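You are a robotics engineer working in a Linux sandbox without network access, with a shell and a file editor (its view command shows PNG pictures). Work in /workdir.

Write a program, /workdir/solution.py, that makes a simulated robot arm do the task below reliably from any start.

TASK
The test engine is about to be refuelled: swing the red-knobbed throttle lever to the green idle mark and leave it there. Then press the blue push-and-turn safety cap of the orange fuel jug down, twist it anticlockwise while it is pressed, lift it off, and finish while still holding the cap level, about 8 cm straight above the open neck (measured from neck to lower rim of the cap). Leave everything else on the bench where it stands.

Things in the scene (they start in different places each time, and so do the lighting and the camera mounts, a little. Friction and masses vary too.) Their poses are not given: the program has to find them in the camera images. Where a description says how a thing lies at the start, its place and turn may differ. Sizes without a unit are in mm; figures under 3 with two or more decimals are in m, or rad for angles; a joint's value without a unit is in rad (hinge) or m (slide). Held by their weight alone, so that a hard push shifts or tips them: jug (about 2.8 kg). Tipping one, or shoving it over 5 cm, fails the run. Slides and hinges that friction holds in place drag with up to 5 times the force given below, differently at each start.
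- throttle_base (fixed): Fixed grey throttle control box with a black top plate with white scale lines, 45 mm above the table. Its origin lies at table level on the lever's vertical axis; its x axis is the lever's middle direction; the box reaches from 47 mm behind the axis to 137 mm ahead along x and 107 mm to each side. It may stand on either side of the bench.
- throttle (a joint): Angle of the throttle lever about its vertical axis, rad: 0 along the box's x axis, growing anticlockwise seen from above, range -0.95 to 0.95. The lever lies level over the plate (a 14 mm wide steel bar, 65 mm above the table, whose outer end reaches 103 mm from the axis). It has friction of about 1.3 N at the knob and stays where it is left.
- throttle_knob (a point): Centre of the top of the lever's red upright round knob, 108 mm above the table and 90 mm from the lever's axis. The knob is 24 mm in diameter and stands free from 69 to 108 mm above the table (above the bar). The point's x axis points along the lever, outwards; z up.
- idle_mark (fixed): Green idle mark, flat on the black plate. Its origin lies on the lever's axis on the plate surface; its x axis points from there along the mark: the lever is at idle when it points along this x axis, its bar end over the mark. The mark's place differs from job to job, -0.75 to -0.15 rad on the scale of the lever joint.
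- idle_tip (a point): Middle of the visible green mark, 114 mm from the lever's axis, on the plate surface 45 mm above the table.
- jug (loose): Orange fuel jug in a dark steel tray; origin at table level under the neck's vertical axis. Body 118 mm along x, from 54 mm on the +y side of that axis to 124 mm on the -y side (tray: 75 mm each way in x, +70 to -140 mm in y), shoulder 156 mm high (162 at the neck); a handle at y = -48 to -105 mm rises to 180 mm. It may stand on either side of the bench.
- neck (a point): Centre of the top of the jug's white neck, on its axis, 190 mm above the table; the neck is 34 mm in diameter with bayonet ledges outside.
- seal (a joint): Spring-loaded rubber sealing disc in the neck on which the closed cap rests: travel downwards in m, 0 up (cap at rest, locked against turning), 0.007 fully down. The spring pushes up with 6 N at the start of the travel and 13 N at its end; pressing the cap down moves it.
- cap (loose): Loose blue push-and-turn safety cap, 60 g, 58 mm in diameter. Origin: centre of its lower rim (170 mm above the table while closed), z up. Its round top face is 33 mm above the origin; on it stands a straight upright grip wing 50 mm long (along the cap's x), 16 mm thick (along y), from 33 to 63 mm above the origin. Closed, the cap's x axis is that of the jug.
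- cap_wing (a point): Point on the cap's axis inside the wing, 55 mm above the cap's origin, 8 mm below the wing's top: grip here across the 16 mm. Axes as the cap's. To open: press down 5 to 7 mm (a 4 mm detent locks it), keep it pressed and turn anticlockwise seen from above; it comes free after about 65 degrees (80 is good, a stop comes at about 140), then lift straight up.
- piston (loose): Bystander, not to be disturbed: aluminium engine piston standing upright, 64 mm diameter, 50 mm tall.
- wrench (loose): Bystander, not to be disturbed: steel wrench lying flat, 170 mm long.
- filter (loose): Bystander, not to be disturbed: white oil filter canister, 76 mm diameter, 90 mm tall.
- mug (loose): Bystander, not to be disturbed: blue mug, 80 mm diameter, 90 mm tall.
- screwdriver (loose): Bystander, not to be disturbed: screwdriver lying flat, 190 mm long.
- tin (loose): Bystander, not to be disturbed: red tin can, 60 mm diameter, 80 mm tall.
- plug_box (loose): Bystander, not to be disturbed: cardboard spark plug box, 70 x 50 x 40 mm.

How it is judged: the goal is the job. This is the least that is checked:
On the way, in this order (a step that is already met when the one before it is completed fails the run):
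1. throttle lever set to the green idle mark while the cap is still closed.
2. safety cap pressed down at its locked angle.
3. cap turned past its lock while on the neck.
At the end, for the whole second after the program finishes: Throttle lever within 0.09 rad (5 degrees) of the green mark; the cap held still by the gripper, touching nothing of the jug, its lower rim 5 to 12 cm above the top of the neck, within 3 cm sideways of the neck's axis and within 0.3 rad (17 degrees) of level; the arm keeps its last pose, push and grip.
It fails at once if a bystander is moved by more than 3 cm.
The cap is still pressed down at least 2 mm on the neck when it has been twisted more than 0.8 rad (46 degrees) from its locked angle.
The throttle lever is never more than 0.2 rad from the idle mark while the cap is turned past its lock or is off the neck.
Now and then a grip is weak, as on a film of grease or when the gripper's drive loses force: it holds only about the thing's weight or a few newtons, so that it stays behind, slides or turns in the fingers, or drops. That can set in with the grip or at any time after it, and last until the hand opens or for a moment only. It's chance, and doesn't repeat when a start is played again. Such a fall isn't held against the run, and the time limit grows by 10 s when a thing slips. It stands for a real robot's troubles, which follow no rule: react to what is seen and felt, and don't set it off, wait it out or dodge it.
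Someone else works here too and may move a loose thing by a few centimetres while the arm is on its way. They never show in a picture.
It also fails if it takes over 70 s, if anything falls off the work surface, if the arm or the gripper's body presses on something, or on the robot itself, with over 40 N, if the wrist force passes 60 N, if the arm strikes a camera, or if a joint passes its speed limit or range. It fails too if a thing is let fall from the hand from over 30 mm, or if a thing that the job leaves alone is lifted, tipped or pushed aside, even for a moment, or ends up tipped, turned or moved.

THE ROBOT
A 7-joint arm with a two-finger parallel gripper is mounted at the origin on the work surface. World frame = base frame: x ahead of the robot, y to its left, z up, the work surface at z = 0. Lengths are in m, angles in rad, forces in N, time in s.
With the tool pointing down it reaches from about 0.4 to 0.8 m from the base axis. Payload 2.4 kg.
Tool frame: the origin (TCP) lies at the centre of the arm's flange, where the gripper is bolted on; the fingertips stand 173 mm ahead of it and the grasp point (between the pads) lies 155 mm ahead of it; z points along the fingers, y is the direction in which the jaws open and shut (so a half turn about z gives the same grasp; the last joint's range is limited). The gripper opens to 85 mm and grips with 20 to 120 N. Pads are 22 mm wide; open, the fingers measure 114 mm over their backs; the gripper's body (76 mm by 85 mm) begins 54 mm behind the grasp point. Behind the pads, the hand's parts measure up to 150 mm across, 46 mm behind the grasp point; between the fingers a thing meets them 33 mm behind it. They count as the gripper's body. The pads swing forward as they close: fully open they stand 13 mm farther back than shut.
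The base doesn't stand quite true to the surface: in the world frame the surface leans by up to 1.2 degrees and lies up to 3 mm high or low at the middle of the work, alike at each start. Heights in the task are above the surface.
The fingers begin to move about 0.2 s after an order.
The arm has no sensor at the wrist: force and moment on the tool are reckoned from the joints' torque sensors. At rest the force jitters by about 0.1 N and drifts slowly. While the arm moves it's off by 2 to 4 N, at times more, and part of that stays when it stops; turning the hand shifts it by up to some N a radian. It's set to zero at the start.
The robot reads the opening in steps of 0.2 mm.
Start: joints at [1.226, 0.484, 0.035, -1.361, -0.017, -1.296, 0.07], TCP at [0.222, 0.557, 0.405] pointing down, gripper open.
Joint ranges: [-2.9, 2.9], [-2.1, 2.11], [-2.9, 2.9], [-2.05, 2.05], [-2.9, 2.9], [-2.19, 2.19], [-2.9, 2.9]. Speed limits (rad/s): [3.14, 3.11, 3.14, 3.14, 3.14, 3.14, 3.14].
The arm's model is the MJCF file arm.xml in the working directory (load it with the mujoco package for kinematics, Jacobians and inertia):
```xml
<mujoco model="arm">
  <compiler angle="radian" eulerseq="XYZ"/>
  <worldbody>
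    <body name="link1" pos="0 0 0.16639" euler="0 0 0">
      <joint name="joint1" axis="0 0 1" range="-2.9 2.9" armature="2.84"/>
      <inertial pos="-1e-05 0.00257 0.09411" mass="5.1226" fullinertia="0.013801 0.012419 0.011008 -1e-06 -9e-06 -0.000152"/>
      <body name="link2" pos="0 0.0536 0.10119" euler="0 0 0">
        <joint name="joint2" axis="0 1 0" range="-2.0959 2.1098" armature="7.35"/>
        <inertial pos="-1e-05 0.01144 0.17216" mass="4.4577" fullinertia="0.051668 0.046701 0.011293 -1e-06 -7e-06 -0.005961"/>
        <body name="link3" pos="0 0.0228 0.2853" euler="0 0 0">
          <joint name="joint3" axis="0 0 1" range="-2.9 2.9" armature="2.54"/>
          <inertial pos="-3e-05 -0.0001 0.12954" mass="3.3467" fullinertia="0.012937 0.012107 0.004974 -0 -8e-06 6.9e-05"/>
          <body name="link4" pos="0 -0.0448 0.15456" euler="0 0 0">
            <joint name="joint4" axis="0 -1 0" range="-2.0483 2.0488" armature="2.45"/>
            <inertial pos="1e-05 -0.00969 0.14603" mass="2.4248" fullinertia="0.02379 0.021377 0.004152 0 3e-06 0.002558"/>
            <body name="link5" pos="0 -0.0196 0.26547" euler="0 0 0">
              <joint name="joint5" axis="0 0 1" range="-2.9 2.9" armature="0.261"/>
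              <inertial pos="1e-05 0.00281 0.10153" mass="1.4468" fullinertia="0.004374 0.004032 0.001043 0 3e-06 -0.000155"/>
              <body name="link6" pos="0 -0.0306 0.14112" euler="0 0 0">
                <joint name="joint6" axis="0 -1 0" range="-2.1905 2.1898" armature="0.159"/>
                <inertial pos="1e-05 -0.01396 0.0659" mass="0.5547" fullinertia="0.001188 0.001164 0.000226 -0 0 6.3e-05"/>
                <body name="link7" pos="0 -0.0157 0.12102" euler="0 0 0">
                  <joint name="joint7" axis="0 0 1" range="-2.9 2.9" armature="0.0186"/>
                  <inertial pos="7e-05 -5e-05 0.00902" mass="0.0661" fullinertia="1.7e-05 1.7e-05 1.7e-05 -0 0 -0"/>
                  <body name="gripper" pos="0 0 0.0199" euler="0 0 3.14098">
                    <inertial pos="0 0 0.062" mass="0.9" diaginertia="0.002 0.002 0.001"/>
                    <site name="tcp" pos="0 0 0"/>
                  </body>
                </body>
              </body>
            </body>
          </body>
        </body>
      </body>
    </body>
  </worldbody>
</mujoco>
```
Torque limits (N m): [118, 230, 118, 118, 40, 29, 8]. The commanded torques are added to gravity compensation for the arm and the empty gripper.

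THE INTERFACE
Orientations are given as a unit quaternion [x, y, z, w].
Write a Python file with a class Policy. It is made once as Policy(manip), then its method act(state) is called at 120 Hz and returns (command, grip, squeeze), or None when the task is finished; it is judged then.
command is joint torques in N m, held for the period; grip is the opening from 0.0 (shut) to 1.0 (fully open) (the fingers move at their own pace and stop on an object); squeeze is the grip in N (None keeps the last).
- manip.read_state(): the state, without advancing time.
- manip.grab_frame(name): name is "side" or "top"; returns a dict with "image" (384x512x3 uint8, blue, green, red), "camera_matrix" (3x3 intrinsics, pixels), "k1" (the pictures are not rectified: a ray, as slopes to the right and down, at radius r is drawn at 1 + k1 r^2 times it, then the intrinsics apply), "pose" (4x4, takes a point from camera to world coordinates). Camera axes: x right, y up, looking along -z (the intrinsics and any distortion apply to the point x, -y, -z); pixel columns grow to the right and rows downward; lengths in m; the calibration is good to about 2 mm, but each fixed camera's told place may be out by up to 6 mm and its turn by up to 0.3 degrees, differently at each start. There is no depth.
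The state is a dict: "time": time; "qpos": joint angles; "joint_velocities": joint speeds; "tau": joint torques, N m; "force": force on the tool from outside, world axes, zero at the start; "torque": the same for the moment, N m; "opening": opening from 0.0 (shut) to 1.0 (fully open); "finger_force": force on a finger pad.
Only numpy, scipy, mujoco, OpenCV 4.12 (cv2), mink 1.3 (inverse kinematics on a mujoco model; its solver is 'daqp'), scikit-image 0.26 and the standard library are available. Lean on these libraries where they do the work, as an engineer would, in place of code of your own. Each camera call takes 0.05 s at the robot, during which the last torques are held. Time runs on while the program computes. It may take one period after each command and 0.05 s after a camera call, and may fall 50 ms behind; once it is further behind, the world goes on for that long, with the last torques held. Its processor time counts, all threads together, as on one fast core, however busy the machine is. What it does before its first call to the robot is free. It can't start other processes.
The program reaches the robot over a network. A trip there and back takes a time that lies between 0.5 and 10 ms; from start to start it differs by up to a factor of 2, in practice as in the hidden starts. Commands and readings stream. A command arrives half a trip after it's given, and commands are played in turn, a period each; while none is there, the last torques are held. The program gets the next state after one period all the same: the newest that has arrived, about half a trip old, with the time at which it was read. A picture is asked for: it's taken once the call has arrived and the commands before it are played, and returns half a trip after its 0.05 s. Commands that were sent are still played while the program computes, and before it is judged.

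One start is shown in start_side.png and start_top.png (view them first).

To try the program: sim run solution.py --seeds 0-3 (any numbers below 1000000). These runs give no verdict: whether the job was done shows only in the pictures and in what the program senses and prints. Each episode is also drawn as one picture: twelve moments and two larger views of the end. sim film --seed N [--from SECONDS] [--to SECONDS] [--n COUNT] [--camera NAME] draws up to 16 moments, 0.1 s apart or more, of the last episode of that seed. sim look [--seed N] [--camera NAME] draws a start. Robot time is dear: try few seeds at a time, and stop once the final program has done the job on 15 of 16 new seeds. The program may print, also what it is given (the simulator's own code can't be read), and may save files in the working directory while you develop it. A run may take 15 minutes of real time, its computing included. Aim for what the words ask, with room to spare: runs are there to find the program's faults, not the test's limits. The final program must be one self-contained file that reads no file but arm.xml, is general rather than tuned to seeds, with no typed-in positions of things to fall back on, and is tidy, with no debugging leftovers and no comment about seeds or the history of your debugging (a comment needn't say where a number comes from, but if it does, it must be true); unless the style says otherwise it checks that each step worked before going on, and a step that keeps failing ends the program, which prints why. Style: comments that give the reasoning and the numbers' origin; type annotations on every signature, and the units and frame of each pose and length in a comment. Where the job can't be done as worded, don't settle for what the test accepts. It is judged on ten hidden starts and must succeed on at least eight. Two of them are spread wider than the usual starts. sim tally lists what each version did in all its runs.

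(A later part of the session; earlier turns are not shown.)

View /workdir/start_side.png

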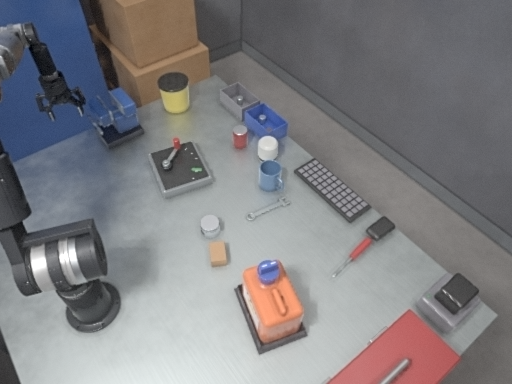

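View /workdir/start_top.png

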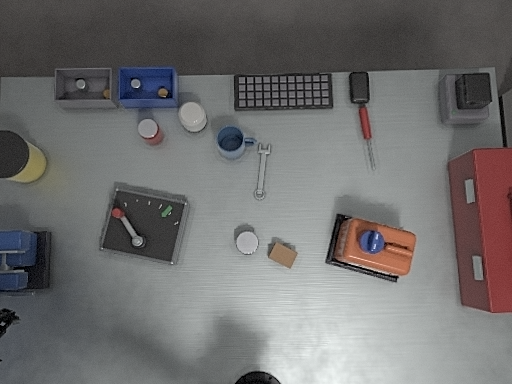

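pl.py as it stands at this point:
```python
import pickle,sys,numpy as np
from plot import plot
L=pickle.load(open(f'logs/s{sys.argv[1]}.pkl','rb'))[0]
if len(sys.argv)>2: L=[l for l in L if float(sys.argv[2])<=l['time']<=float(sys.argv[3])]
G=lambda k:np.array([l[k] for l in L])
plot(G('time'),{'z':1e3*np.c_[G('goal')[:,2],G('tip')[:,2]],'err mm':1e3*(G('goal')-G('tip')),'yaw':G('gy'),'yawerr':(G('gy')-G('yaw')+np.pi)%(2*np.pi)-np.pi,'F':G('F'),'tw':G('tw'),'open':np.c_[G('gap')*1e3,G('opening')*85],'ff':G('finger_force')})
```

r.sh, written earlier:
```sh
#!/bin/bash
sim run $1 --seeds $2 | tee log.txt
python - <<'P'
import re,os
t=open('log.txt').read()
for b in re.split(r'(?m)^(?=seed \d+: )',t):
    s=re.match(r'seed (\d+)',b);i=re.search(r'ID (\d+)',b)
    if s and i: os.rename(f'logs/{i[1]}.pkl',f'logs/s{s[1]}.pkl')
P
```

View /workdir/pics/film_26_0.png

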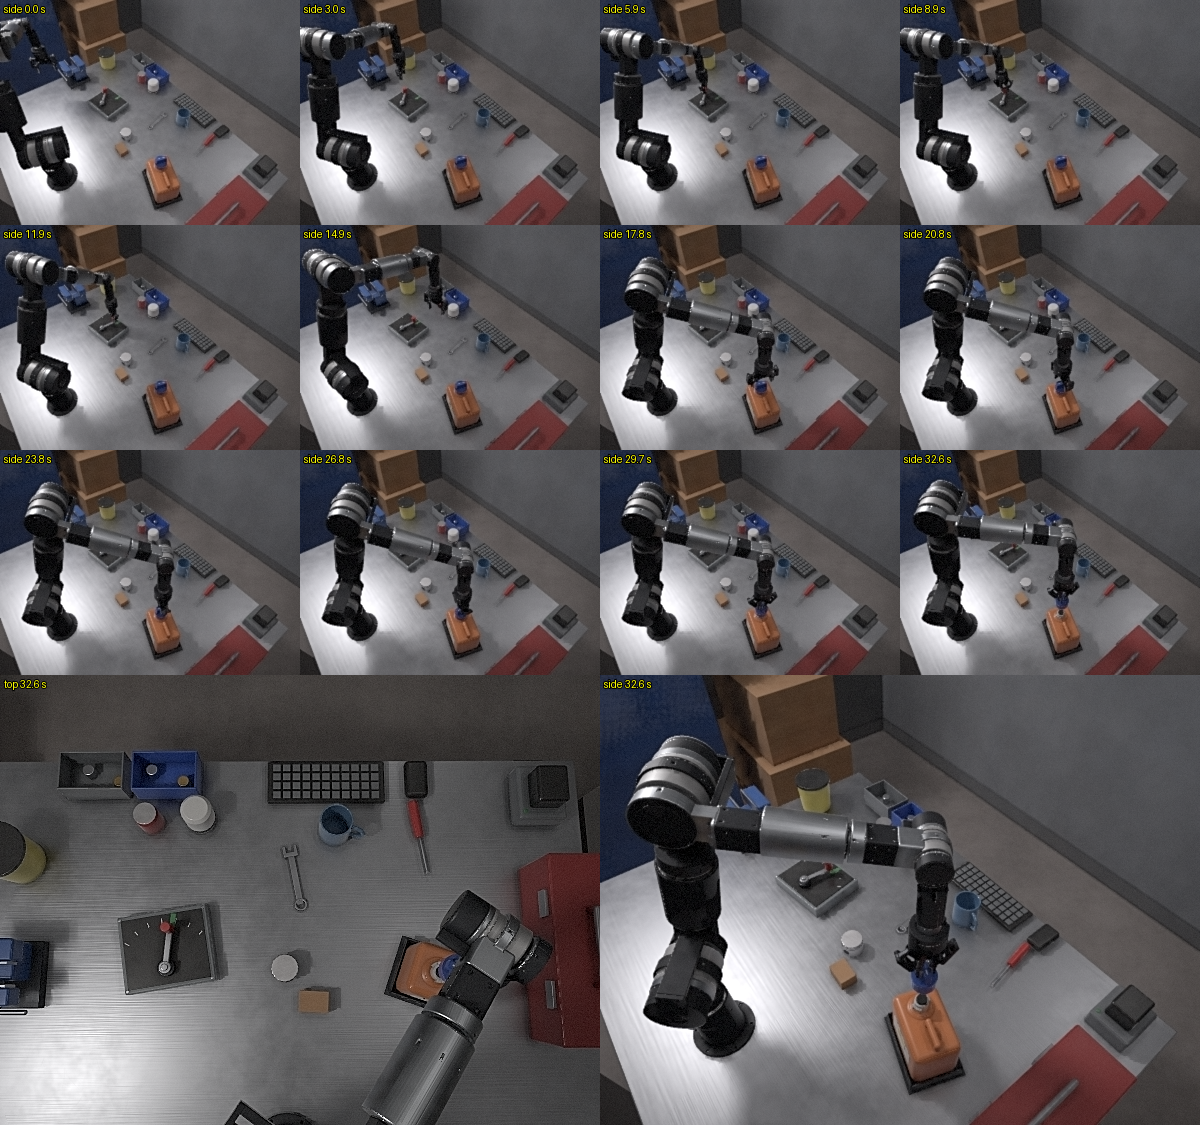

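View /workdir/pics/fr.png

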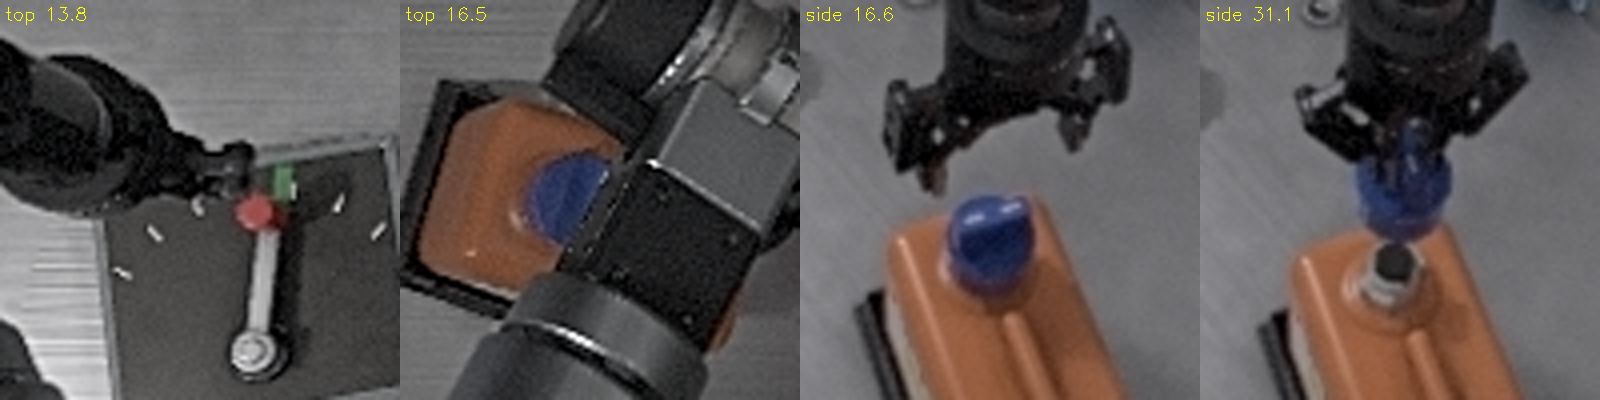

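```bash
cd /workdir; cat > solution.py <<'E'
"""Set the throttle to idle, then open the jug's safety cap and hold it above the neck.

The cameras place a thing only to about a centimetre, which is enough to straddle it with open
jaws. Its exact place is then felt by closing the jaws slowly in two directions, so that the
lever's arc and the cap's twist are centred on the true axes.

The job is written as generators: each ``yield`` lets one control period pass.

Units are m, rad, N and s. Positions are in the world (base) frame unless a comment says
otherwise; a yaw is an angle about world z, anticlockwise seen from above.
"""

from __future__ import annotations

from collections.abc import Callable, Generator
from dataclasses import dataclass
from typing import Any

import cv2
import mink
import mujoco
import numpy as np
from scipy.spatial.transform import Rotation

Array = np.ndarray
Step = Generator[None, None, Any]

DT = 1 / 120  # s, control period
UP = np.array([0.0, 0.0, 1.0])
TRIES = 4  # per step; more would not fit into the time limit

# Sizes from the task description, m. A *_Z is a height above the table.
PLATE_Z, BAR_Z, KNOB_Z = 0.045, 0.069, 0.108  # top faces of plate, bar and knob
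KNOB_WIDTH = 0.024
KNOB_RADIUS, MARK_RADIUS = 0.090, 0.114  # from the lever's axis
CAP_Z, NECK_Z = 0.170, 0.190  # rim of the closed cap, top of the neck
CAP_FACE, WING_TOP = 0.033, 0.063  # above the cap's rim
WING_LENGTH, WING_WIDTH = 0.050, 0.016
HOLD_HEIGHT = 0.080  # of the cap's rim above the neck at the end
TIP_LENGTH = 0.173  # flange to the shut fingertips
STROKE = 0.085  # widest gap between the pads

TRAVEL_Z = 0.275  # m, fingertips: 4 cm above the closed cap, the tallest thing on the way
LEVER_TOLERANCE = 0.045  # rad, half of the 5 degrees allowed; the rest is for camera error
TWIST = np.radians(85)  # the cap is free after 65 degrees and stops at 140


class StepFailed(Exception):
    """A step did not have its effect; the message says why."""


class CapLost(StepFailed):
    """The cap has left the fingers."""


# ---------------------------------------------------------------------------------- geometry


def heading(yaw: float) -> Array:
    """Horizontal unit vector at a yaw."""
    return np.array([np.cos(yaw), np.sin(yaw), 0.0])


def bearing(vector: Array) -> float:
    """Yaw of a vector's horizontal part."""
    return float(np.arctan2(vector[1], vector[0]))


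def span(vector: Array) -> float:
    """Length of a vector's horizontal part."""
    return float(np.hypot(vector[0], vector[1]))


def at_height(point: Array, z: float) -> Array:
    """The point moved straight up or down to height z."""
    return np.array([point[0], point[1], z])


def wrap(angle: float, period: float = 2 * np.pi) -> float:
    """The angle brought to within half a period of zero."""
    return (angle + period / 2) % period - period / 2


def cylinder(diameter: float, z: tuple[float, float]) -> Array:
    """Points on the two rims of an upright cylinder, m, in the thing's own frame."""
    ring = diameter / 2 * np.array([heading(a) for a in np.arange(20) * np.pi / 10])
    return np.vstack([ring + height * UP for height in z])


def box(x: tuple[float, float], y: tuple[float, float], z: tuple[float, float], fillet: float) -> Array:
    """Points on a box with rounded upright edges, given its extents, m, in the thing's own frame."""
    edge = cylinder(2 * fillet, z)
    return np.vstack([edge + [a, b, 0] for a in (x[0] + fillet, x[1] - fillet)
                      for b in (y[0] + fillet, y[1] - fillet)])


# Shapes as lists of convex parts, m. Origins: the knob's top; the lever's axis at the bar's top;
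# the closed cap's rim for both cap and jug. The 30 mm hub is measured from the pictures. Cap and
# jug are a few mm slimmer than described, since that fits their rounded outlines better.
KNOB = [cylinder(KNOB_WIDTH, (BAR_Z - KNOB_Z, 0))]
LEVER = [cylinder(0.030, (0, 0.003)), box((0, 0.070), (-0.007, 0.007), (-0.004, 0), 0.001)]
CAP = [cylinder(0.054, (0, CAP_FACE)), box((-0.025, 0.025), (-0.008, 0.008), (CAP_FACE, WING_TOP), 0.004)]
JUG = [np.vstack([box((-0.057, 0.057), (-0.119, 0.051), (-0.150, -0.022), 0.015),
                  box((-0.049, 0.049), (-0.111, 0.043), (-0.022, -0.014), 0.008)])]


# ------------------------------------------------------------------------------------ vision


class View:
    """One calibrated picture, with colour maps that are ratios and so barely depend on the light."""

    def __init__(self, frame: dict[str, Any]) -> None:
        self.matrix = np.asarray(frame["camera_matrix"], float)
        self.distortion = np.array([frame["k1"], 0.0, 0.0, 0.0])
        pose = np.asarray(frame["pose"], float)
        self.origin = pose[:3, 3]  # m, world
        self.axes = pose[:3, :3] * [1, -1, -1]  # OpenCV's camera axes in the world
        b, g, r = cv2.split(cv2.GaussianBlur(frame["image"].astype(np.float32), (0, 0), 0.6))
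        level = np.maximum(np.maximum(b, g), r) + 20  # the offset keeps dark noise from counting as colour
        # The divisors bring each thing's colour, as it appears in the pictures, to about 1.
        self.maps = {
            "red": np.clip((r - g - 2 * np.abs(g - b)) / level / 0.45, 0, 1),
            "green": np.clip((g - np.maximum(r, b)) / level / 0.15, 0, 1),
            "orange": np.clip(np.minimum(r - b, np.minimum(4 * (g - b), 2 * (r - g))) / level / 0.4, 0, 1),
            # Not clipped: the cameras smear colour, and clipping would pull the cap's edge
            # inwards wherever it borders on orange.
            "blue": (b - r) / (cv2.GaussianBlur(b + r, (0, 0), 4) + 20),
            "bright": np.log(level),
        }

    def project(self, points: Array) -> Array:
        """Pixels (N x 2) of world points."""
        local = (np.atleast_2d(points) - self.origin) @ self.axes
        return cv2.projectPoints(local, np.zeros(3), np.zeros(3), self.matrix, self.distortion)[0][:, 0]

    def on_plane(self, pixel: Array, z: float) -> Array:
        """World point at height z that is seen at a pixel."""
        slopes = cv2.undistortPoints(np.array([[pixel]], float), self.matrix, self.distortion)[0, 0]
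        ray = self.axes @ [*slopes, 1.0]
        return self.origin + ray * (z - self.origin[2]) / ray[2]

    def blobs(self, colour: str, z: float, area: tuple[float, float]) -> list[Array]:
        """World centres, at height z, of the reachable patches of a colour whose area (m^2) is in range."""
        strength = self.maps[colour]
        count, labels, stats, _ = cv2.connectedComponentsWithStats((strength > 0.4).astype(np.uint8))
        pixel_area = ((self.origin[2] - z) / self.matrix[0, 0]) ** 2
        centres = []
        for label in range(1, count):
            if area[0] < stats[label, cv2.CC_STAT_AREA] * pixel_area < area[1]:
                m = cv2.moments(strength * (labels == label))
                centres.append(self.on_plane(np.array([m["m10"], m["m01"]]) / m["m00"], z))
        return [centre for centre in centres if span(centre) < 0.9]  # the arm reaches to about 0.8 m

    def locate(self, colour: str, shape: list[Array], guess: Array, yaw: float,
               reach: int) -> tuple[Array, float]:
        """Slide a shape's outline up to `reach` pixels from a guessed pose to where it fits best.

        Returns the shape's origin (world, at the guess's height) and the colour contrast across
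        the outline. Only the outline counts, so a partly hidden thing scores less but stays put.
        """
        turn = Rotation.from_euler("z", yaw)
        outlines = [self.project(guess + turn.apply(part)) for part in shape]
        corner = np.floor(np.vstack(outlines).min(axis=0)) - 6  # pixels; room for the blur below
        size = (np.ceil(np.vstack(outlines).max(axis=0)) + 7 - corner).astype(int)
        fine = np.zeros(4 * size[::-1], np.uint8)  # drawn 4 times finer for sub-pixel edges
        for outline in outlines:
            polygon = np.rint((outline - corner + 0.5) * 4 - 0.5).astype(np.int32)
            cv2.fillConvexPoly(fine, cv2.convexHull(polygon), 255)
        mask = cv2.resize(fine, size, interpolation=cv2.INTER_AREA).astype(np.float32) / 255
        edge = mask - cv2.GaussianBlur(mask, (0, 0), 2.5)  # positive just inside, negative just outside
        window = cv2.getRectSubPix(self.maps[colour], size + 2 * reach, corner + (size - 1) / 2)
        response = cv2.matchTemplate(window, edge / np.sum(edge * mask), cv2.TM_CCORR)
        _, score, _, (u, v) = cv2.minMaxLoc(response[1:-1, 1:-1])
        shift = np.array([u + 1.0, v + 1.0]) - reach
        for axis, (a, b, c) in enumerate((response[v + 1, u:u + 3], response[v:v + 3, u + 1])):
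            shift[axis] += np.clip(0.5 * (a - c) / min(a - 2 * b + c, -1e-6), -0.5, 0.5)  # parabola's peak
        return self.on_plane(self.project(guess)[0] + shift, guess[2]), score


# Least contrast for View.locate: about half of the lowest seen on the unhidden thing.
KNOB_SCORE, LEVER_SCORE, CAP_SCORE, JUG_SCORE = 0.2, 0.3, 0.07, 0.2


@dataclass
class Throttle:
    """The throttle as the top camera sees it; that camera's error cancels between lever and mark."""

    hub: Array  # m, world: the lever's axis at the bar's top
    lever: float  # yaw of the lever
    idle: float  # yaw of the green mark

    def knob(self) -> Array:
        """Top of the knob, m, world."""
        return at_height(self.hub + KNOB_RADIUS * heading(self.lever), KNOB_Z)


def find_throttle(top: View) -> Throttle:
    """Find the green patch and the red patch whose distances agree with a bright bar and hub."""
    best, best_score = None, LEVER_SCORE
    # The mark covers about 4 cm^2 and the knob 6 cm^2; smeared colour makes both look larger.
    for mark in top.blobs("green", PLATE_Z, (1.5e-4, 1.5e-3)):
        for patch in top.blobs("red", KNOB_Z, (2e-4, 1.5e-3)):
            if span(patch - mark) > KNOB_RADIUS + MARK_RADIUS:
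                continue
            knob, _ = top.locate("red", KNOB, patch, 0.0, 6)
            gap = span(mark - knob)
            # Hub, knob and mark form a triangle of known sides; the hub is on one side or the other.
            cosine = (gap**2 + KNOB_RADIUS**2 - MARK_RADIUS**2) / (2 * gap * KNOB_RADIUS)
            for side in (-1, 1):
                yaw = bearing(knob - mark) + side * np.arccos(np.clip(cosine, -1, 1))
                guess = at_height(knob - KNOB_RADIUS * heading(yaw), BAR_Z)
                hub, score = top.locate("bright", LEVER, guess, yaw, 4)
                if score > best_score:
                    best, best_score = Throttle(hub, bearing(knob - hub), bearing(mark - hub)), score
    if best is None:
        raise StepFailed("the throttle lever and its green mark are not in sight")
    return best


def find_lever(top: View, throttle: Throttle) -> float:
    """Yaw of the lever now. The box is fixed, so hub and mark (which the knob may hide) are known."""
    for patch in top.blobs("red", KNOB_Z, (2e-4, 1.5e-3)):
        knob, score = top.locate("red", KNOB, patch, 0.0, 6)
        if score > KNOB_SCORE and abs(span(knob - throttle.hub) - KNOB_RADIUS) < 0.012:
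            return bearing(knob - throttle.hub)
    raise StepFailed("the throttle's knob is not in sight")


def find_jug(top: View) -> tuple[Array, float]:
    """Rim centre (m, world) of the cap on the jug, and the jug's yaw, which is that of the closed wing."""
    # Seen from above the jug covers about 0.02 m^2, and its outline is centred some 0.12 m up.
    for body in top.blobs("orange", 0.12, (0.008, 0.05)):
        cap, _ = top.locate("blue", CAP, at_height(body, CAP_Z), 0.0, 36)
        yaw = bearing(cap - body) - np.pi / 2  # the neck is on the jug's +y side
        for step, count in ((0.12, 4), (0.025, 3)):  # rad: coarse search, then fine
            yaws = yaw + step * np.arange(-count, count + 1)
            scores = [top.locate("orange", JUG, cap, trial, 3)[1] for trial in yaws]
            yaw = float(yaws[np.argmax(scores)])
        cap, score = top.locate("blue", CAP, cap, yaw, 4)
        if score > CAP_SCORE and max(scores) > JUG_SCORE:
            return cap, yaw
    raise StepFailed("the jug with its cap is not in sight")


# --------------------------------------------------------------------------------------- arm


class Arm:
    """Servo that keeps the hand pointing down at a goal, and the motions built on it.

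    The controlled point, `tip`, lies between the shut fingertips. At a hand yaw the jaws close
    across heading(yaw).
    """

    BANDWIDTH = 20.0  # rad/s; leaves some 40 degrees of phase margin with a 15 ms delay
    INTEGRAL_RATE = 3.0  # 1/s, well below the bandwidth
    FRICTION = np.array([1.5, 2.2, 1.0, 1.8, 0.5, 0.3, 0.09])  # N m, a little under what slow moves took
    TORQUE_LIMIT = np.array([118.0, 230.0, 118.0, 118.0, 40.0, 29.0, 8.0])  # N m

    def __init__(self, read_state: Callable[[], dict[str, Any]]) -> None:
        self.model = mujoco.MjModel.from_xml_path("arm.xml")
        self.model.opt.gravity[:] = 0  # the robot compensates gravity itself
        self.model.opt.disableflags |= mujoco.mjtDisableBit.mjDSBL_CONSTRAINT
        self.data = mujoco.MjData(self.model)
        self.plan = mink.Configuration(self.model)  # where the joints should be
        self.hand_task = mink.FrameTask("tcp", "site", position_cost=1.0, orientation_cost=1.0)
        # The spare seventh freedom goes into keeping joint 3, and so the elbow, as at the start.
        self.elbow_task = mink.PostureTask(self.model, [0, 0, 0.05, 0, 0, 0, 0], gain=0.05)
        self.limits = [mink.ConfigurationLimit(self.model, min_distance_from_limits=0.05),
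                       mink.VelocityLimit(self.model, {f"joint{i}": 2.4 for i in range(1, 8)})]
        self.speed = np.zeros(7)  # rad/s, planned
        self.integral = np.zeros(7)  # rad s
        self.yielding = False  # True: a plain spring, which builds up no force against what it holds
        self.gap = STROKE  # m, ordered between the pads
        self.squeeze = 20.0  # N
        self.wrench = np.zeros(6)  # N and N m, world axes, smoothed
        self.zero = np.zeros(6)  # the wrench read at the last tare

        self.sense(read_state())
        self.plan.update(self.state["qpos"])
        self.elbow_task.set_target(self.state["qpos"])
        self.goal, self.goal_yaw = self.tip, self.yaw

    def sense(self, state: dict[str, Any]) -> None:
        """Take in a new state."""
        self.state = state
        self.data.qpos[:] = state["qpos"]
        self.data.qvel[:] = state["joint_velocities"]
        mujoco.mj_kinematics(self.model, self.data)
        axes = self.data.site("tcp").xmat.reshape(3, 3)
        self.tip = self.data.site("tcp").xpos + TIP_LENGTH * axes[:, 2]  # m, world
        self.yaw = bearing(axes[:, 0])
        self.opening = state["opening"] * STROKE  # m, between the pads
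        self.wrench += 0.35 * (np.r_[state["force"], state["torque"]] - self.wrench)  # 20 ms low-pass
        self.force = (self.wrench - self.zero)[:3]  # N, world axes, on the hand
        self.moment = (self.wrench - self.zero)[5]  # N m, about world z

    def command(self) -> tuple[Array, float, float]:
        """Joint torques, grip and squeeze for this period: inverse kinematics, then computed torque."""
        rotation = mink.SO3.from_z_radians(self.goal_yaw) @ mink.SO3.from_x_radians(np.pi)
        self.hand_task.set_target(mink.SE3.from_rotation_and_translation(rotation, self.goal + TIP_LENGTH * UP))
        error = self.plan.q - self.data.qpos
        speed = mink.solve_ik(self.plan, [self.hand_task, self.elbow_task], DT, "daqp", 1e-6, limits=self.limits)
        self.plan.integrate_inplace(speed, DT)
        self.integral += DT * (-self.INTEGRAL_RATE * self.integral if self.yielding else error)
        self.data.qacc[:] = (np.clip((speed - self.speed) / DT, -10, 10)
                             + 1.6 * self.BANDWIDTH * (speed - self.data.qvel)  # damping ratio 0.8
                             + self.BANDWIDTH**2 * (error + self.INTEGRAL_RATE * self.integral))
        self.speed = speed
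        mujoco.mj_inverse(self.model, self.data)
        torque = self.data.qfrc_inverse + self.FRICTION * np.tanh(speed / 0.01)
        return np.clip(torque, -self.TORQUE_LIMIT, self.TORQUE_LIMIT), self.gap / STROKE, self.squeeze

    def wait(self, seconds: float) -> Step:
        """Hold the goal."""
        for _ in range(round(seconds / DT)):
            yield

    def tare(self) -> Step:
        """Zero the wrench at rest; every move leaves it some newtons off."""
        readings = []
        for _ in range(15):
            yield
            readings.append(self.wrench.copy())
        self.zero = np.mean(readings, axis=0)
        yield

    def follow(self, path: Callable[[float], tuple[Array, float]], seconds: float,
               stop: Callable[[], bool] | None = None) -> Step:
        """Run along path(0..1) -> (tip, yaw) with minimum jerk. Returns False if `stop` cut it short."""
        for u in np.linspace(0, 1, round(seconds / DT) + 1)[1:]:
            self.goal, self.goal_yaw = path(u**3 * (10 - 15 * u + 6 * u * u))
            yield
            if stop is not None and stop():
                return False
        return True

    def move(self, tip: Array, yaw: float, seconds: float, stop: Callable[[], bool] | None = None) -> Step:
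        """Go straight to a pose. Returns False if `stop` cut it short."""
        start, start_yaw = self.goal, self.goal_yaw
        return (yield from self.follow(
            lambda s: (start + s * (tip - start), start_yaw + s * (yaw - start_yaw)), seconds, stop))

    def lift_to(self, z: float, seconds: float, stop: Callable[[], bool] | None = None) -> Step:
        """Go straight up or down to a height. Returns False if `stop` cut it short."""
        return (yield from self.move(at_height(self.goal, z), self.goal_yaw, seconds, stop))

    def push_down(self, speed: float, distance: float, force: float) -> Step:
        """Sink steadily until something pushes back with `force`. Returns False if nothing did."""
        for _ in range(round(distance / speed / DT)):
            self.goal = self.goal - speed * DT * UP
            yield
            if self.force[2] > force:
                return True
        return False

    def rise(self) -> Step:
        """Go straight up to the travel height."""
        if self.goal[2] < TRAVEL_Z - 0.002:
            yield from self.lift_to(TRAVEL_Z, 0.45 + 2.5 * (TRAVEL_Z - self.goal[2]))

    def travel(self, place: Array, yaw: float) -> Step:
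        """Go to the travel height over a place, in an arc about the base so as to stay within reach."""
        yield from self.rise()
        start = np.array([span(self.goal), bearing(self.goal), self.goal[2], self.goal_yaw])
        change = np.array([span(place), bearing(place), TRAVEL_Z, yaw]) - start

        def path(s: float) -> tuple[Array, float]:
            radius, angle, z, hand_yaw = start + s * change
            return at_height(radius * heading(angle), z), hand_yaw

        # Minimum jerk peaks at 1.9 times the mean speed: under 0.75 m/s, 1.9 rad/s at the base
        # and 2.4 rad/s at the last joint, which turns by the difference of the two angles.
        yield from self.follow(path, 0.5 + max(2.5 * abs(change[0]), abs(change[1]), 2.5 * abs(change[2]),
                                               0.8 * abs(change[3] - change[1])))

    def relax(self) -> Step:
        """Take the spring out of the servo by moving the goal to where the hand is."""
        yield from self.move(self.tip, self.goal_yaw + wrap(self.yaw - self.goal_yaw), 0.2)

    def set_gap(self, gap: float) -> Step:
        """Move the fingers to a gap (m) and wait for them, for at most 1 s."""
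        self.gap = gap
        for _ in range(round(1.0 / DT)):
            yield
            if abs(self.opening - gap) < 0.002:
                return

    def centre_on(self, width: float) -> Step:
        """Centre the open jaws on a thing of known width (m) that stands between them.

        The fingers close slowly while the arm stands still, when the force is good to 0.1 N. The
        gap at the first touch tells how far off centre the thing is, the force on which side.
        """
        jaw = heading(self.goal_yaw + np.pi / 2)
        self.squeeze = 20.0
        yield from self.wait(0.15)
        yield from self.tare()
        # 0.8 N is below the 1.3 N that moves the lever. Dead centre, only the pads feel the touch.
        while abs(self.force @ jaw) < 0.8 and self.state["finger_force"] < 3.0:
            if self.opening < width - 0.004:
                raise StepFailed("the fingers found nothing between them")
            self.gap = max(self.gap - 0.030 * DT, 0.0)
            yield
        offset = np.sign(self.force @ jaw) * max(self.opening - width, 0.0) / 2
        self.gap = width + 0.008
        yield from self.move(self.goal + jaw * (offset + (self.tip - self.goal) @ jaw), self.goal_yaw, 0.35)

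    def grip(self, width: float, squeeze: float) -> Step:
        """Close on a thing of known width (m), letting it line the hand up."""
        self.gap, self.squeeze, self.yielding = 0.0, squeeze, True
        yield from self.wait(0.55)  # the fingers start after 0.2 s and close at 0.15 m/s
        yield from self.relax()
        self.yielding = False
        if abs(self.opening - width) > 0.003:
            raise StepFailed(f"the fingers closed to {1000 * self.opening:.0f} mm, not {1000 * width:.0f} mm")


def hand_yaw(yaw: float, place: Array, turns: tuple[float, float]) -> float:
    """Of the two equal grasps at a yaw, the one that keeps the last joint nearest to mid-range.

    The joint is at zero when the hand's yaw equals the bearing of its place; `turns` are the
    least and the most that the hand will be turned from the result.
    """
    middle = (turns[0] + turns[1]) / 2
    return bearing(place) - middle + wrap(yaw + middle - bearing(place), np.pi)


# --------------------------------------------------------------------------------------- job


class Policy:
    """Runs the job one control period at a time."""

    def __init__(self, manip: Any) -> None:
        cv2.setNumThreads(0)  # every thread's time counts, and the pictures are small
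        self.manip = manip
        self.arm = Arm(manip.read_state)
        self.script = self.job()

    def act(self, state: dict[str, Any]) -> tuple[Array, float, float] | None:
        """The command for this period, or None when the job is done or given up."""
        self.arm.sense(state)
        try:
            next(self.script)
        except StopIteration:
            return None
        except StepFailed as reason:
            print(f"Giving up: {reason}")
            return None
        return self.arm.command()

    def report(self, message: str) -> None:
        """Print a message with the time."""
        print(f"{self.arm.state['time']:5.1f} s: {message}")

    def job(self) -> Step:
        """The whole task."""
        yield from self.retry(self.survey, self.back_off)
        yield from self.retry(self.set_throttle, self.back_off)
        yield from self.retry(self.reach_cap, self.back_off)
        yield from self.retry(self.open_cap, self.regain_cap)

    def retry(self, step: Callable[[int], Step], recover: Callable[[], Step]) -> Step:
        """Run step(attempt) until it works, recovering between attempts."""
        for attempt in range(TRIES):
            try:
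                if attempt:
                    yield from recover()
                return (yield from step(attempt))
            except StepFailed as reason:
                self.report(str(reason))
        raise StepFailed(f"{step.__name__} failed {TRIES} times")

    def back_off(self) -> Step:
        """Let go of whatever is between the fingers and rise clear of it."""
        arm = self.arm
        yield from arm.relax()
        yield from arm.set_gap(min(arm.opening + 0.025, STROKE))
        arm.yielding = False
        yield from arm.rise()

    def look(self, camera: str) -> Step:
        """Take a picture. The last torques are held meanwhile, so the arm first comes to rest."""
        yield from self.arm.wait(0.15)
        view = View(self.manip.grab_frame(camera))
        yield
        return view

    def stand_clear(self, place: Array, angle: float) -> Step:
        """Have the arm at least `angle` about the base from a place, out of the cameras' way."""
        arm = self.arm
        yield from arm.rise()
        if abs(bearing(arm.goal) - bearing(place)) < angle:
            aside = bearing(place) - np.copysign(angle + 0.2, place[1])  # towards the bench's other side
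            yield from arm.travel(0.5 * heading(aside), aside)

    # Finding things

    def survey(self, attempt: int) -> Step:
        """Find throttle and jug from the start pose, where the arm hides neither from either camera."""
        top = yield from self.look("top")
        self.throttle = find_throttle(top)
        yield
        self.cap, self.jug_yaw = find_jug(top)  # m, world, as the top camera sees it; rad
        side = yield from self.look("side")
        # Where the side camera sees each thing, less where the top camera does: m, world.
        knob, score = side.locate("red", KNOB, self.throttle.knob(), 0.0, 10)
        self.knob_disparity = (knob - self.throttle.knob()) * (score > KNOB_SCORE)
        cap, score = side.locate("blue", CAP, self.cap, self.jug_yaw, 10)
        self.cap_disparity = (cap - self.cap) * (score > CAP_SCORE)

    # The throttle

    def set_throttle(self, attempt: int) -> Step:
        """Swing the lever to the mark and check it from above the jug, where the arm goes next."""
        arm, throttle = self.arm, self.throttle
        if attempt:
            yield from self.stand_clear(throttle.knob(), 0.6)
            throttle.lever = find_lever((yield from self.look("top")), throttle)
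        if abs(wrap(throttle.lever - throttle.idle)) > LEVER_TOLERANCE:
            yield from self.swing_lever()
            yield from self.hover_over_cap()
            yield from self.stand_clear(throttle.hub + KNOB_RADIUS * heading(throttle.idle), 0.4)
            throttle.lever = find_lever((yield from self.look("top")), throttle)
        error = wrap(throttle.lever - throttle.idle)
        if abs(error) > LEVER_TOLERANCE:
            raise StepFailed(f"the lever stands {error:+.3f} rad from the mark")
        self.report(f"lever at idle, {error:+.3f} rad from the mark")

    def swing_lever(self) -> Step:
        """Feel out the knob, grip it and carry it along its arc to the mark."""
        arm, throttle = self.arm, self.throttle
        swing = wrap(throttle.idle - throttle.lever)
        knob = throttle.knob() + self.knob_disparity / 3  # the steeper top view is the better one
        yaw = hand_yaw(throttle.lever, knob, (min(swing, 0.0), np.pi / 2))
        arm.gap = 0.056  # 16 mm of room on either side
        yield from arm.travel(knob, yaw + np.pi / 2)
        yield from arm.lift_to(KNOB_Z + 0.02, 0.9)
        yield from arm.tare()
        if not (yield from arm.lift_to(BAR_Z + 0.015, 0.9, lambda: arm.force[2] > 6)):
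            raise StepFailed("the fingers met something on the way down to the knob")
        yield from arm.centre_on(KNOB_WIDTH)  # along the lever
        arm.gap = 0.052
        yield from arm.wait(0.2)
        yield from arm.move(arm.goal, yaw, 1.4)
        yield from arm.centre_on(KNOB_WIDTH)  # across the lever: the pads then push it, grip or no grip
        yield from arm.grip(KNOB_WIDTH, 30.0)

        pivot, yaw = arm.goal - KNOB_RADIUS * heading(throttle.lever), arm.goal_yaw

        def arc(turn: float) -> tuple[Array, float]:
            return pivot + KNOB_RADIUS * heading(throttle.lever + turn), yaw + turn

        # The lever sets the path, so the arm yields. It then lags by what the friction takes,
        # which is made up by leading the goal on.
        arm.yielding = True
        if not (yield from arm.follow(lambda s: arc(s * swing), 0.8 + abs(swing),
                                      lambda: abs(arm.opening - KNOB_WIDTH) > 0.005)):
            raise StepFailed("the knob slipped in the fingers")
        turn = swing
        for _ in range(round(1.5 / DT)):
            lag = wrap(throttle.idle - bearing(arm.tip - pivot))
            if abs(lag) < 0.006:  # rad, half a millimetre at the knob
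                break
            turn += 5.0 * lag * DT
            arm.goal, arm.goal_yaw = arc(turn)
            yield
        yield from self.back_off()

    # The cap

    def hover_over_cap(self) -> Step:
        """Look for the jug afresh, as it may have been moved, and bring the open jaws over its wing."""
        yield from self.stand_clear(self.cap, 0.4)
        self.cap, self.jug_yaw = find_jug((yield from self.look("top")))
        self.arm.gap = 0.080  # 15 mm of room at either end of the wing
        yield from self.arm.travel(self.cap + self.cap_disparity / 3,
                                   hand_yaw(self.jug_yaw, self.cap, (0.0, np.pi / 2)) + np.pi / 2)

    def reach_cap(self, attempt: int) -> Step:
        """Feel out the closed cap's axis and height, and end with the jaws around the wing."""
        arm = self.arm
        if attempt or span(arm.goal - self.cap) > 0.02:
            yield from self.stand_clear(self.cap, 0.6)
            yield from self.hover_over_cap()
        side = yield from self.look("side")  # the arm hides the cap from the top camera now
        seen, score = side.locate("blue", CAP, self.cap + self.cap_disparity, self.jug_yaw, 6)
        if score < CAP_SCORE or span(seen - self.cap - self.cap_disparity) > 0.007:
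            raise StepFailed("the jug has been moved")

        yield from arm.tare()
        # 8 mm above the cap's face covers the table's lean and still puts the pads beside the wing.
        if not (yield from arm.lift_to(CAP_Z + CAP_FACE + 0.008, 1.2, lambda: arm.force[2] > 5)):
            raise StepFailed("the fingers met something on the way down to the wing")
        yield from arm.centre_on(WING_LENGTH)
        arm.gap = 0.070  # clears the wing's corners while the hand turns
        yield from arm.wait(0.2)
        yield from arm.move(arm.goal, arm.goal_yaw - np.pi / 2, 1.4)
        yield from arm.centre_on(WING_WIDTH)
        self.closed = yield from self.touch_face()  # m, world: the closed cap's rim centre, as felt
        self.locked_yaw = arm.goal_yaw  # of the hand
        self.side_error = seen - self.closed  # m, world: the side camera's error at the cap

    def touch_face(self) -> Step:
        """Find the cap's top face with the fingertips and stop 1 mm above it. Returns the rim centre.

        Gripping this low puts the most wing between the pads and lets the tips take over the
        press if the pads slide.
        """
        arm = self.arm
        yield from arm.tare()
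        if not (yield from arm.push_down(0.015, 0.025, 3.0)):  # half of what starts to move the seal
            raise StepFailed("the fingertips did not find the cap's top face")
        rim = arm.tip - CAP_FACE * UP
        yield from arm.lift_to(arm.tip[2] + 0.001, 0.25)
        return rim

    def open_cap(self, attempt: int) -> Step:
        """Grip the wing, press and twist unless that is done, and lift the cap off."""
        yield from self.arm.grip(WING_WIDTH, 60.0)
        yield from self.press_cap()
        yield from self.twist_cap()
        yield from self.lift_cap()

    def press_cap(self) -> Step:
        """Press the cap to the bottom of the seal's travel, then ease off that hard stop."""
        arm = self.arm
        bottomed = yield from arm.push_down(0.012, 0.016, 16.0)  # the spring ends at 13 N
        depth = self.closed[2] + CAP_FACE + 0.001 - arm.tip[2]
        if not bottomed or depth < 0.005:
            raise StepFailed(f"the cap did not bottom out; the hand sank {1000 * depth:.1f} mm")
        yield from arm.lift_to(arm.tip[2] + 0.0005, 0.3)
        self.report(f"cap pressed {1000 * depth:.1f} mm")

    def twist_cap(self) -> Step:
        """Turn the pressed cap anticlockwise past its lock."""
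        arm = self.arm

        def trouble() -> bool:
            # A wing that stays behind prises the jaws apart. 0.8 N m is far more than the twist
            # takes, and less than would turn the jug on the table.
            return arm.opening > WING_WIDTH + 0.003 or abs(arm.moment) > 0.8

        end = self.locked_yaw + TWIST
        if not (yield from arm.move(arm.goal, end, 0.4 + abs(end - arm.goal_yaw), trouble)):
            raise StepFailed("the cap did not turn with the hand")
        self.report(f"cap turned {np.degrees(wrap(arm.yaw - self.locked_yaw)):.0f} degrees, "
                    f"pressed with {arm.force[2]:.0f} N")

    def lift_cap(self) -> Step:
        """Lift the cap straight up to its place above the neck and check that it came along."""
        arm = self.arm
        seat = self.closed[2] + CAP_FACE + 0.001  # m, height of the tips when the cap is on its seal

        def slipped() -> bool:
            return abs(arm.opening - WING_WIDTH) > 0.004 or arm.state["finger_force"] < arm.squeeze / 4

        # Slowly while the cap is on the neck: if it is still caught, 8 N is far from lifting the jug.
        if not (yield from arm.lift_to(seat + 0.025, 1.2, lambda: arm.force[2] < -8 or slipped())):
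            raise StepFailed("the grip gave way" if slipped() else "the cap is still caught on the neck")
        if not (yield from arm.lift_to(seat + NECK_Z - CAP_Z + HOLD_HEIGHT, 1.1, slipped)):
            raise StepFailed("the grip gave way")
        side = yield from self.look("side")
        expected = arm.tip - (CAP_FACE + 0.001) * UP + self.side_error
        seen, score = side.locate("blue", CAP, expected, arm.yaw, 8)
        self.report(f"held {score:.2f} {1000 * (seen - expected)} {arm.opening}")
        if slipped():
            raise StepFailed("the grip gave way")

    def regain_cap(self) -> Step:
        """After a failed attempt, get the jaws around the wing again."""
        arm = self.arm
        if arm.opening > WING_WIDTH - 0.004:
            yield from arm.lift_to(min(arm.goal[2], self.closed[2] + CAP_FACE + 0.001), 1.0, lambda: arm.force[2] > 20)
            yield from arm.set_gap(arm.opening + 0.010)
            return
        yield from arm.set_gap(0.05)
        yield from arm.rise()
        yield from self.look("side")
        yield from arm.tare()
        yield from arm.lift_to(self.closed[2] + CAP_FACE + 0.008, 1.2, lambda: arm.force[2] > 4)
        yield from arm.centre_on(WING_WIDTH)
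        yield from self.touch_face()
E
cat > tail.py <<'E'


import pickle, time as _t
np.set_printoptions(precision=4, suppress=True)
_P = Policy
class _M:
    def __init__(s, m, o): s.m, s.o = m, o
    def read_state(s): return s.m.read_state()
    def grab_frame(s, n):
        f = s.m.grab_frame(n); s.o.frames.append((s.o.arm.state['time'], n, f)); return f
class Policy(_P):
    def __init__(s, m):
        s.log, s.frames = [], []; _P.__init__(s, _M(m, s))
    def act(s, state):
        t0 = _t.process_time(); c = _P.act(s, state); a = s.arm
        if c is None:
            s.manip.grab_frame('side'); s.manip.grab_frame('top')
            i = int(abs(s.frames[0][2]['pose'][0, 3]) * 1e8) % 1000000
            pickle.dump((s.log, s.frames), open(f"logs/{i}.pkl", "wb")); print('ID', i)
            if hasattr(s, 'closed'): print('cap', s.cap, 'felt-top', 1e3 * (s.closed - s.cap), 'disp', 1e3 * s.cap_disparity, 'yaw', wrap(s.locked_yaw - s.jug_yaw, np.pi))
            return None
        s.log.append(dict(state, cmd=c[0], tip=a.tip, goal=a.goal, yaw=a.yaw, gy=a.goal_yaw, gap=a.gap, F=a.force, tw=a.moment, cpu=_t.process_time() - t0))
        return c
E
cat solution.py tail.py > dev.py; ./r.sh dev.py 1-4; python pl.py 1
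```

View /workdir/pics/plot.png

```text
seed 1: ran (32.11 s, 0.11 s of it while the program computed)
  peaks (forces smoothed over 0.04 s; joint_speed as a share of its limit): {'wrist_N': 16.92, 'joint_speed': 0.66}
  printed:
     16.8 s: lever at idle, +0.023 rad from the mark
     26.2 s: cap pressed 7.5 mm
     28.1 s: cap turned 86 degrees, pressed with 12 N
     30.6 s: held 0.11 [ 1.3124 -0.2904  0.    ] 0.015052166276346604
    ID 881292
    cap [0.3916 0.3396 0.17  ] felt-top [  3.8902 -11.1918   6.7739] disp [  4.5778 -11.9979   0.    ] yaw 2.220446049250313e-16
seed 2: ran (32.19 s)
  peaks (forces smoothed over 0.04 s; joint_speed as a share of its limit): {'wrist_N': 15.75, 'joint_speed': 0.66}
  printed:
     16.6 s: lever at idle, -0.011 rad from the mark
     26.4 s: cap pressed 7.7 mm
     28.2 s: cap turned 86 degrees, pressed with 11 N
     30.8 s: held 0.12 [ 1.2274 -0.8623  0.    ] 0.015052166276346604
    ID 19586
    cap [ 0.5513 -0.3142  0.17  ] felt-top [-5.712  -0.1514 -1.4894] disp [0.5927 7.3477 0.    ] yaw 0.0
seed 3: ran (36.02 s, 0.07 s of it while the program computed)
  peaks (forces smoothed over 0.04 s; joint_speed as a share of its limit): {'wrist_N': 17.37, 'joint_speed': 0.66}
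  printed:
     17.3 s: lever at idle, -0.032 rad from the mark
     27.1 s: cap pressed 7.2 mm
     29.0 s: cap turned 86 degrees, pressed with 11 N
     29.0 s: the grip gave way
     31.6 s: cap pressed 7.7 mm
     32.0 s: cap turned 85 degrees, pressed with 12 N
     34.5 s: held 0.07 [5.2806 2.8562 0.    ] 0.015052166276346604
    ID 321846
    cap [0.3986 0.346  0.17  ] felt-top [-1.0186 -0.3505  7.0331] disp [1.134  0.2426 0.    ] yaw 0.0
seed 4: ran (33.63 s, 0.07 s of it while the program computed)
  peaks (forces smoothed over 0.04 s; joint_speed as a share of its limit): {'wrist_N': 16.81, 'joint_speed': 0.66}
  printed:
     17.7 s: lever at idle, +0.012 rad from the mark
     27.8 s: cap pressed 7.6 mm
     29.6 s: cap turned 86 degrees, pressed with 11 N
     32.1 s: held 0.09 [-4.4104 -0.7939  0.    ] 0.015052166276346604
    ID 984107
    cap [ 0.5373 -0.1904  0.17  ] felt-top [ 3.1394 -0.2514  0.2867] disp [-0.0795  0.2468  0.    ] yaw 0.0
seed 1 drawn, picture: /workdir/pics/film_30_1.png
seed 2 drawn, picture: /workdir/pics/film_30_2.png
seed 3 drawn, picture: /workdir/pics/film_30_3.png
seed 4 drawn, picture: /workdir/pics/film_30_4.png
4 run
```

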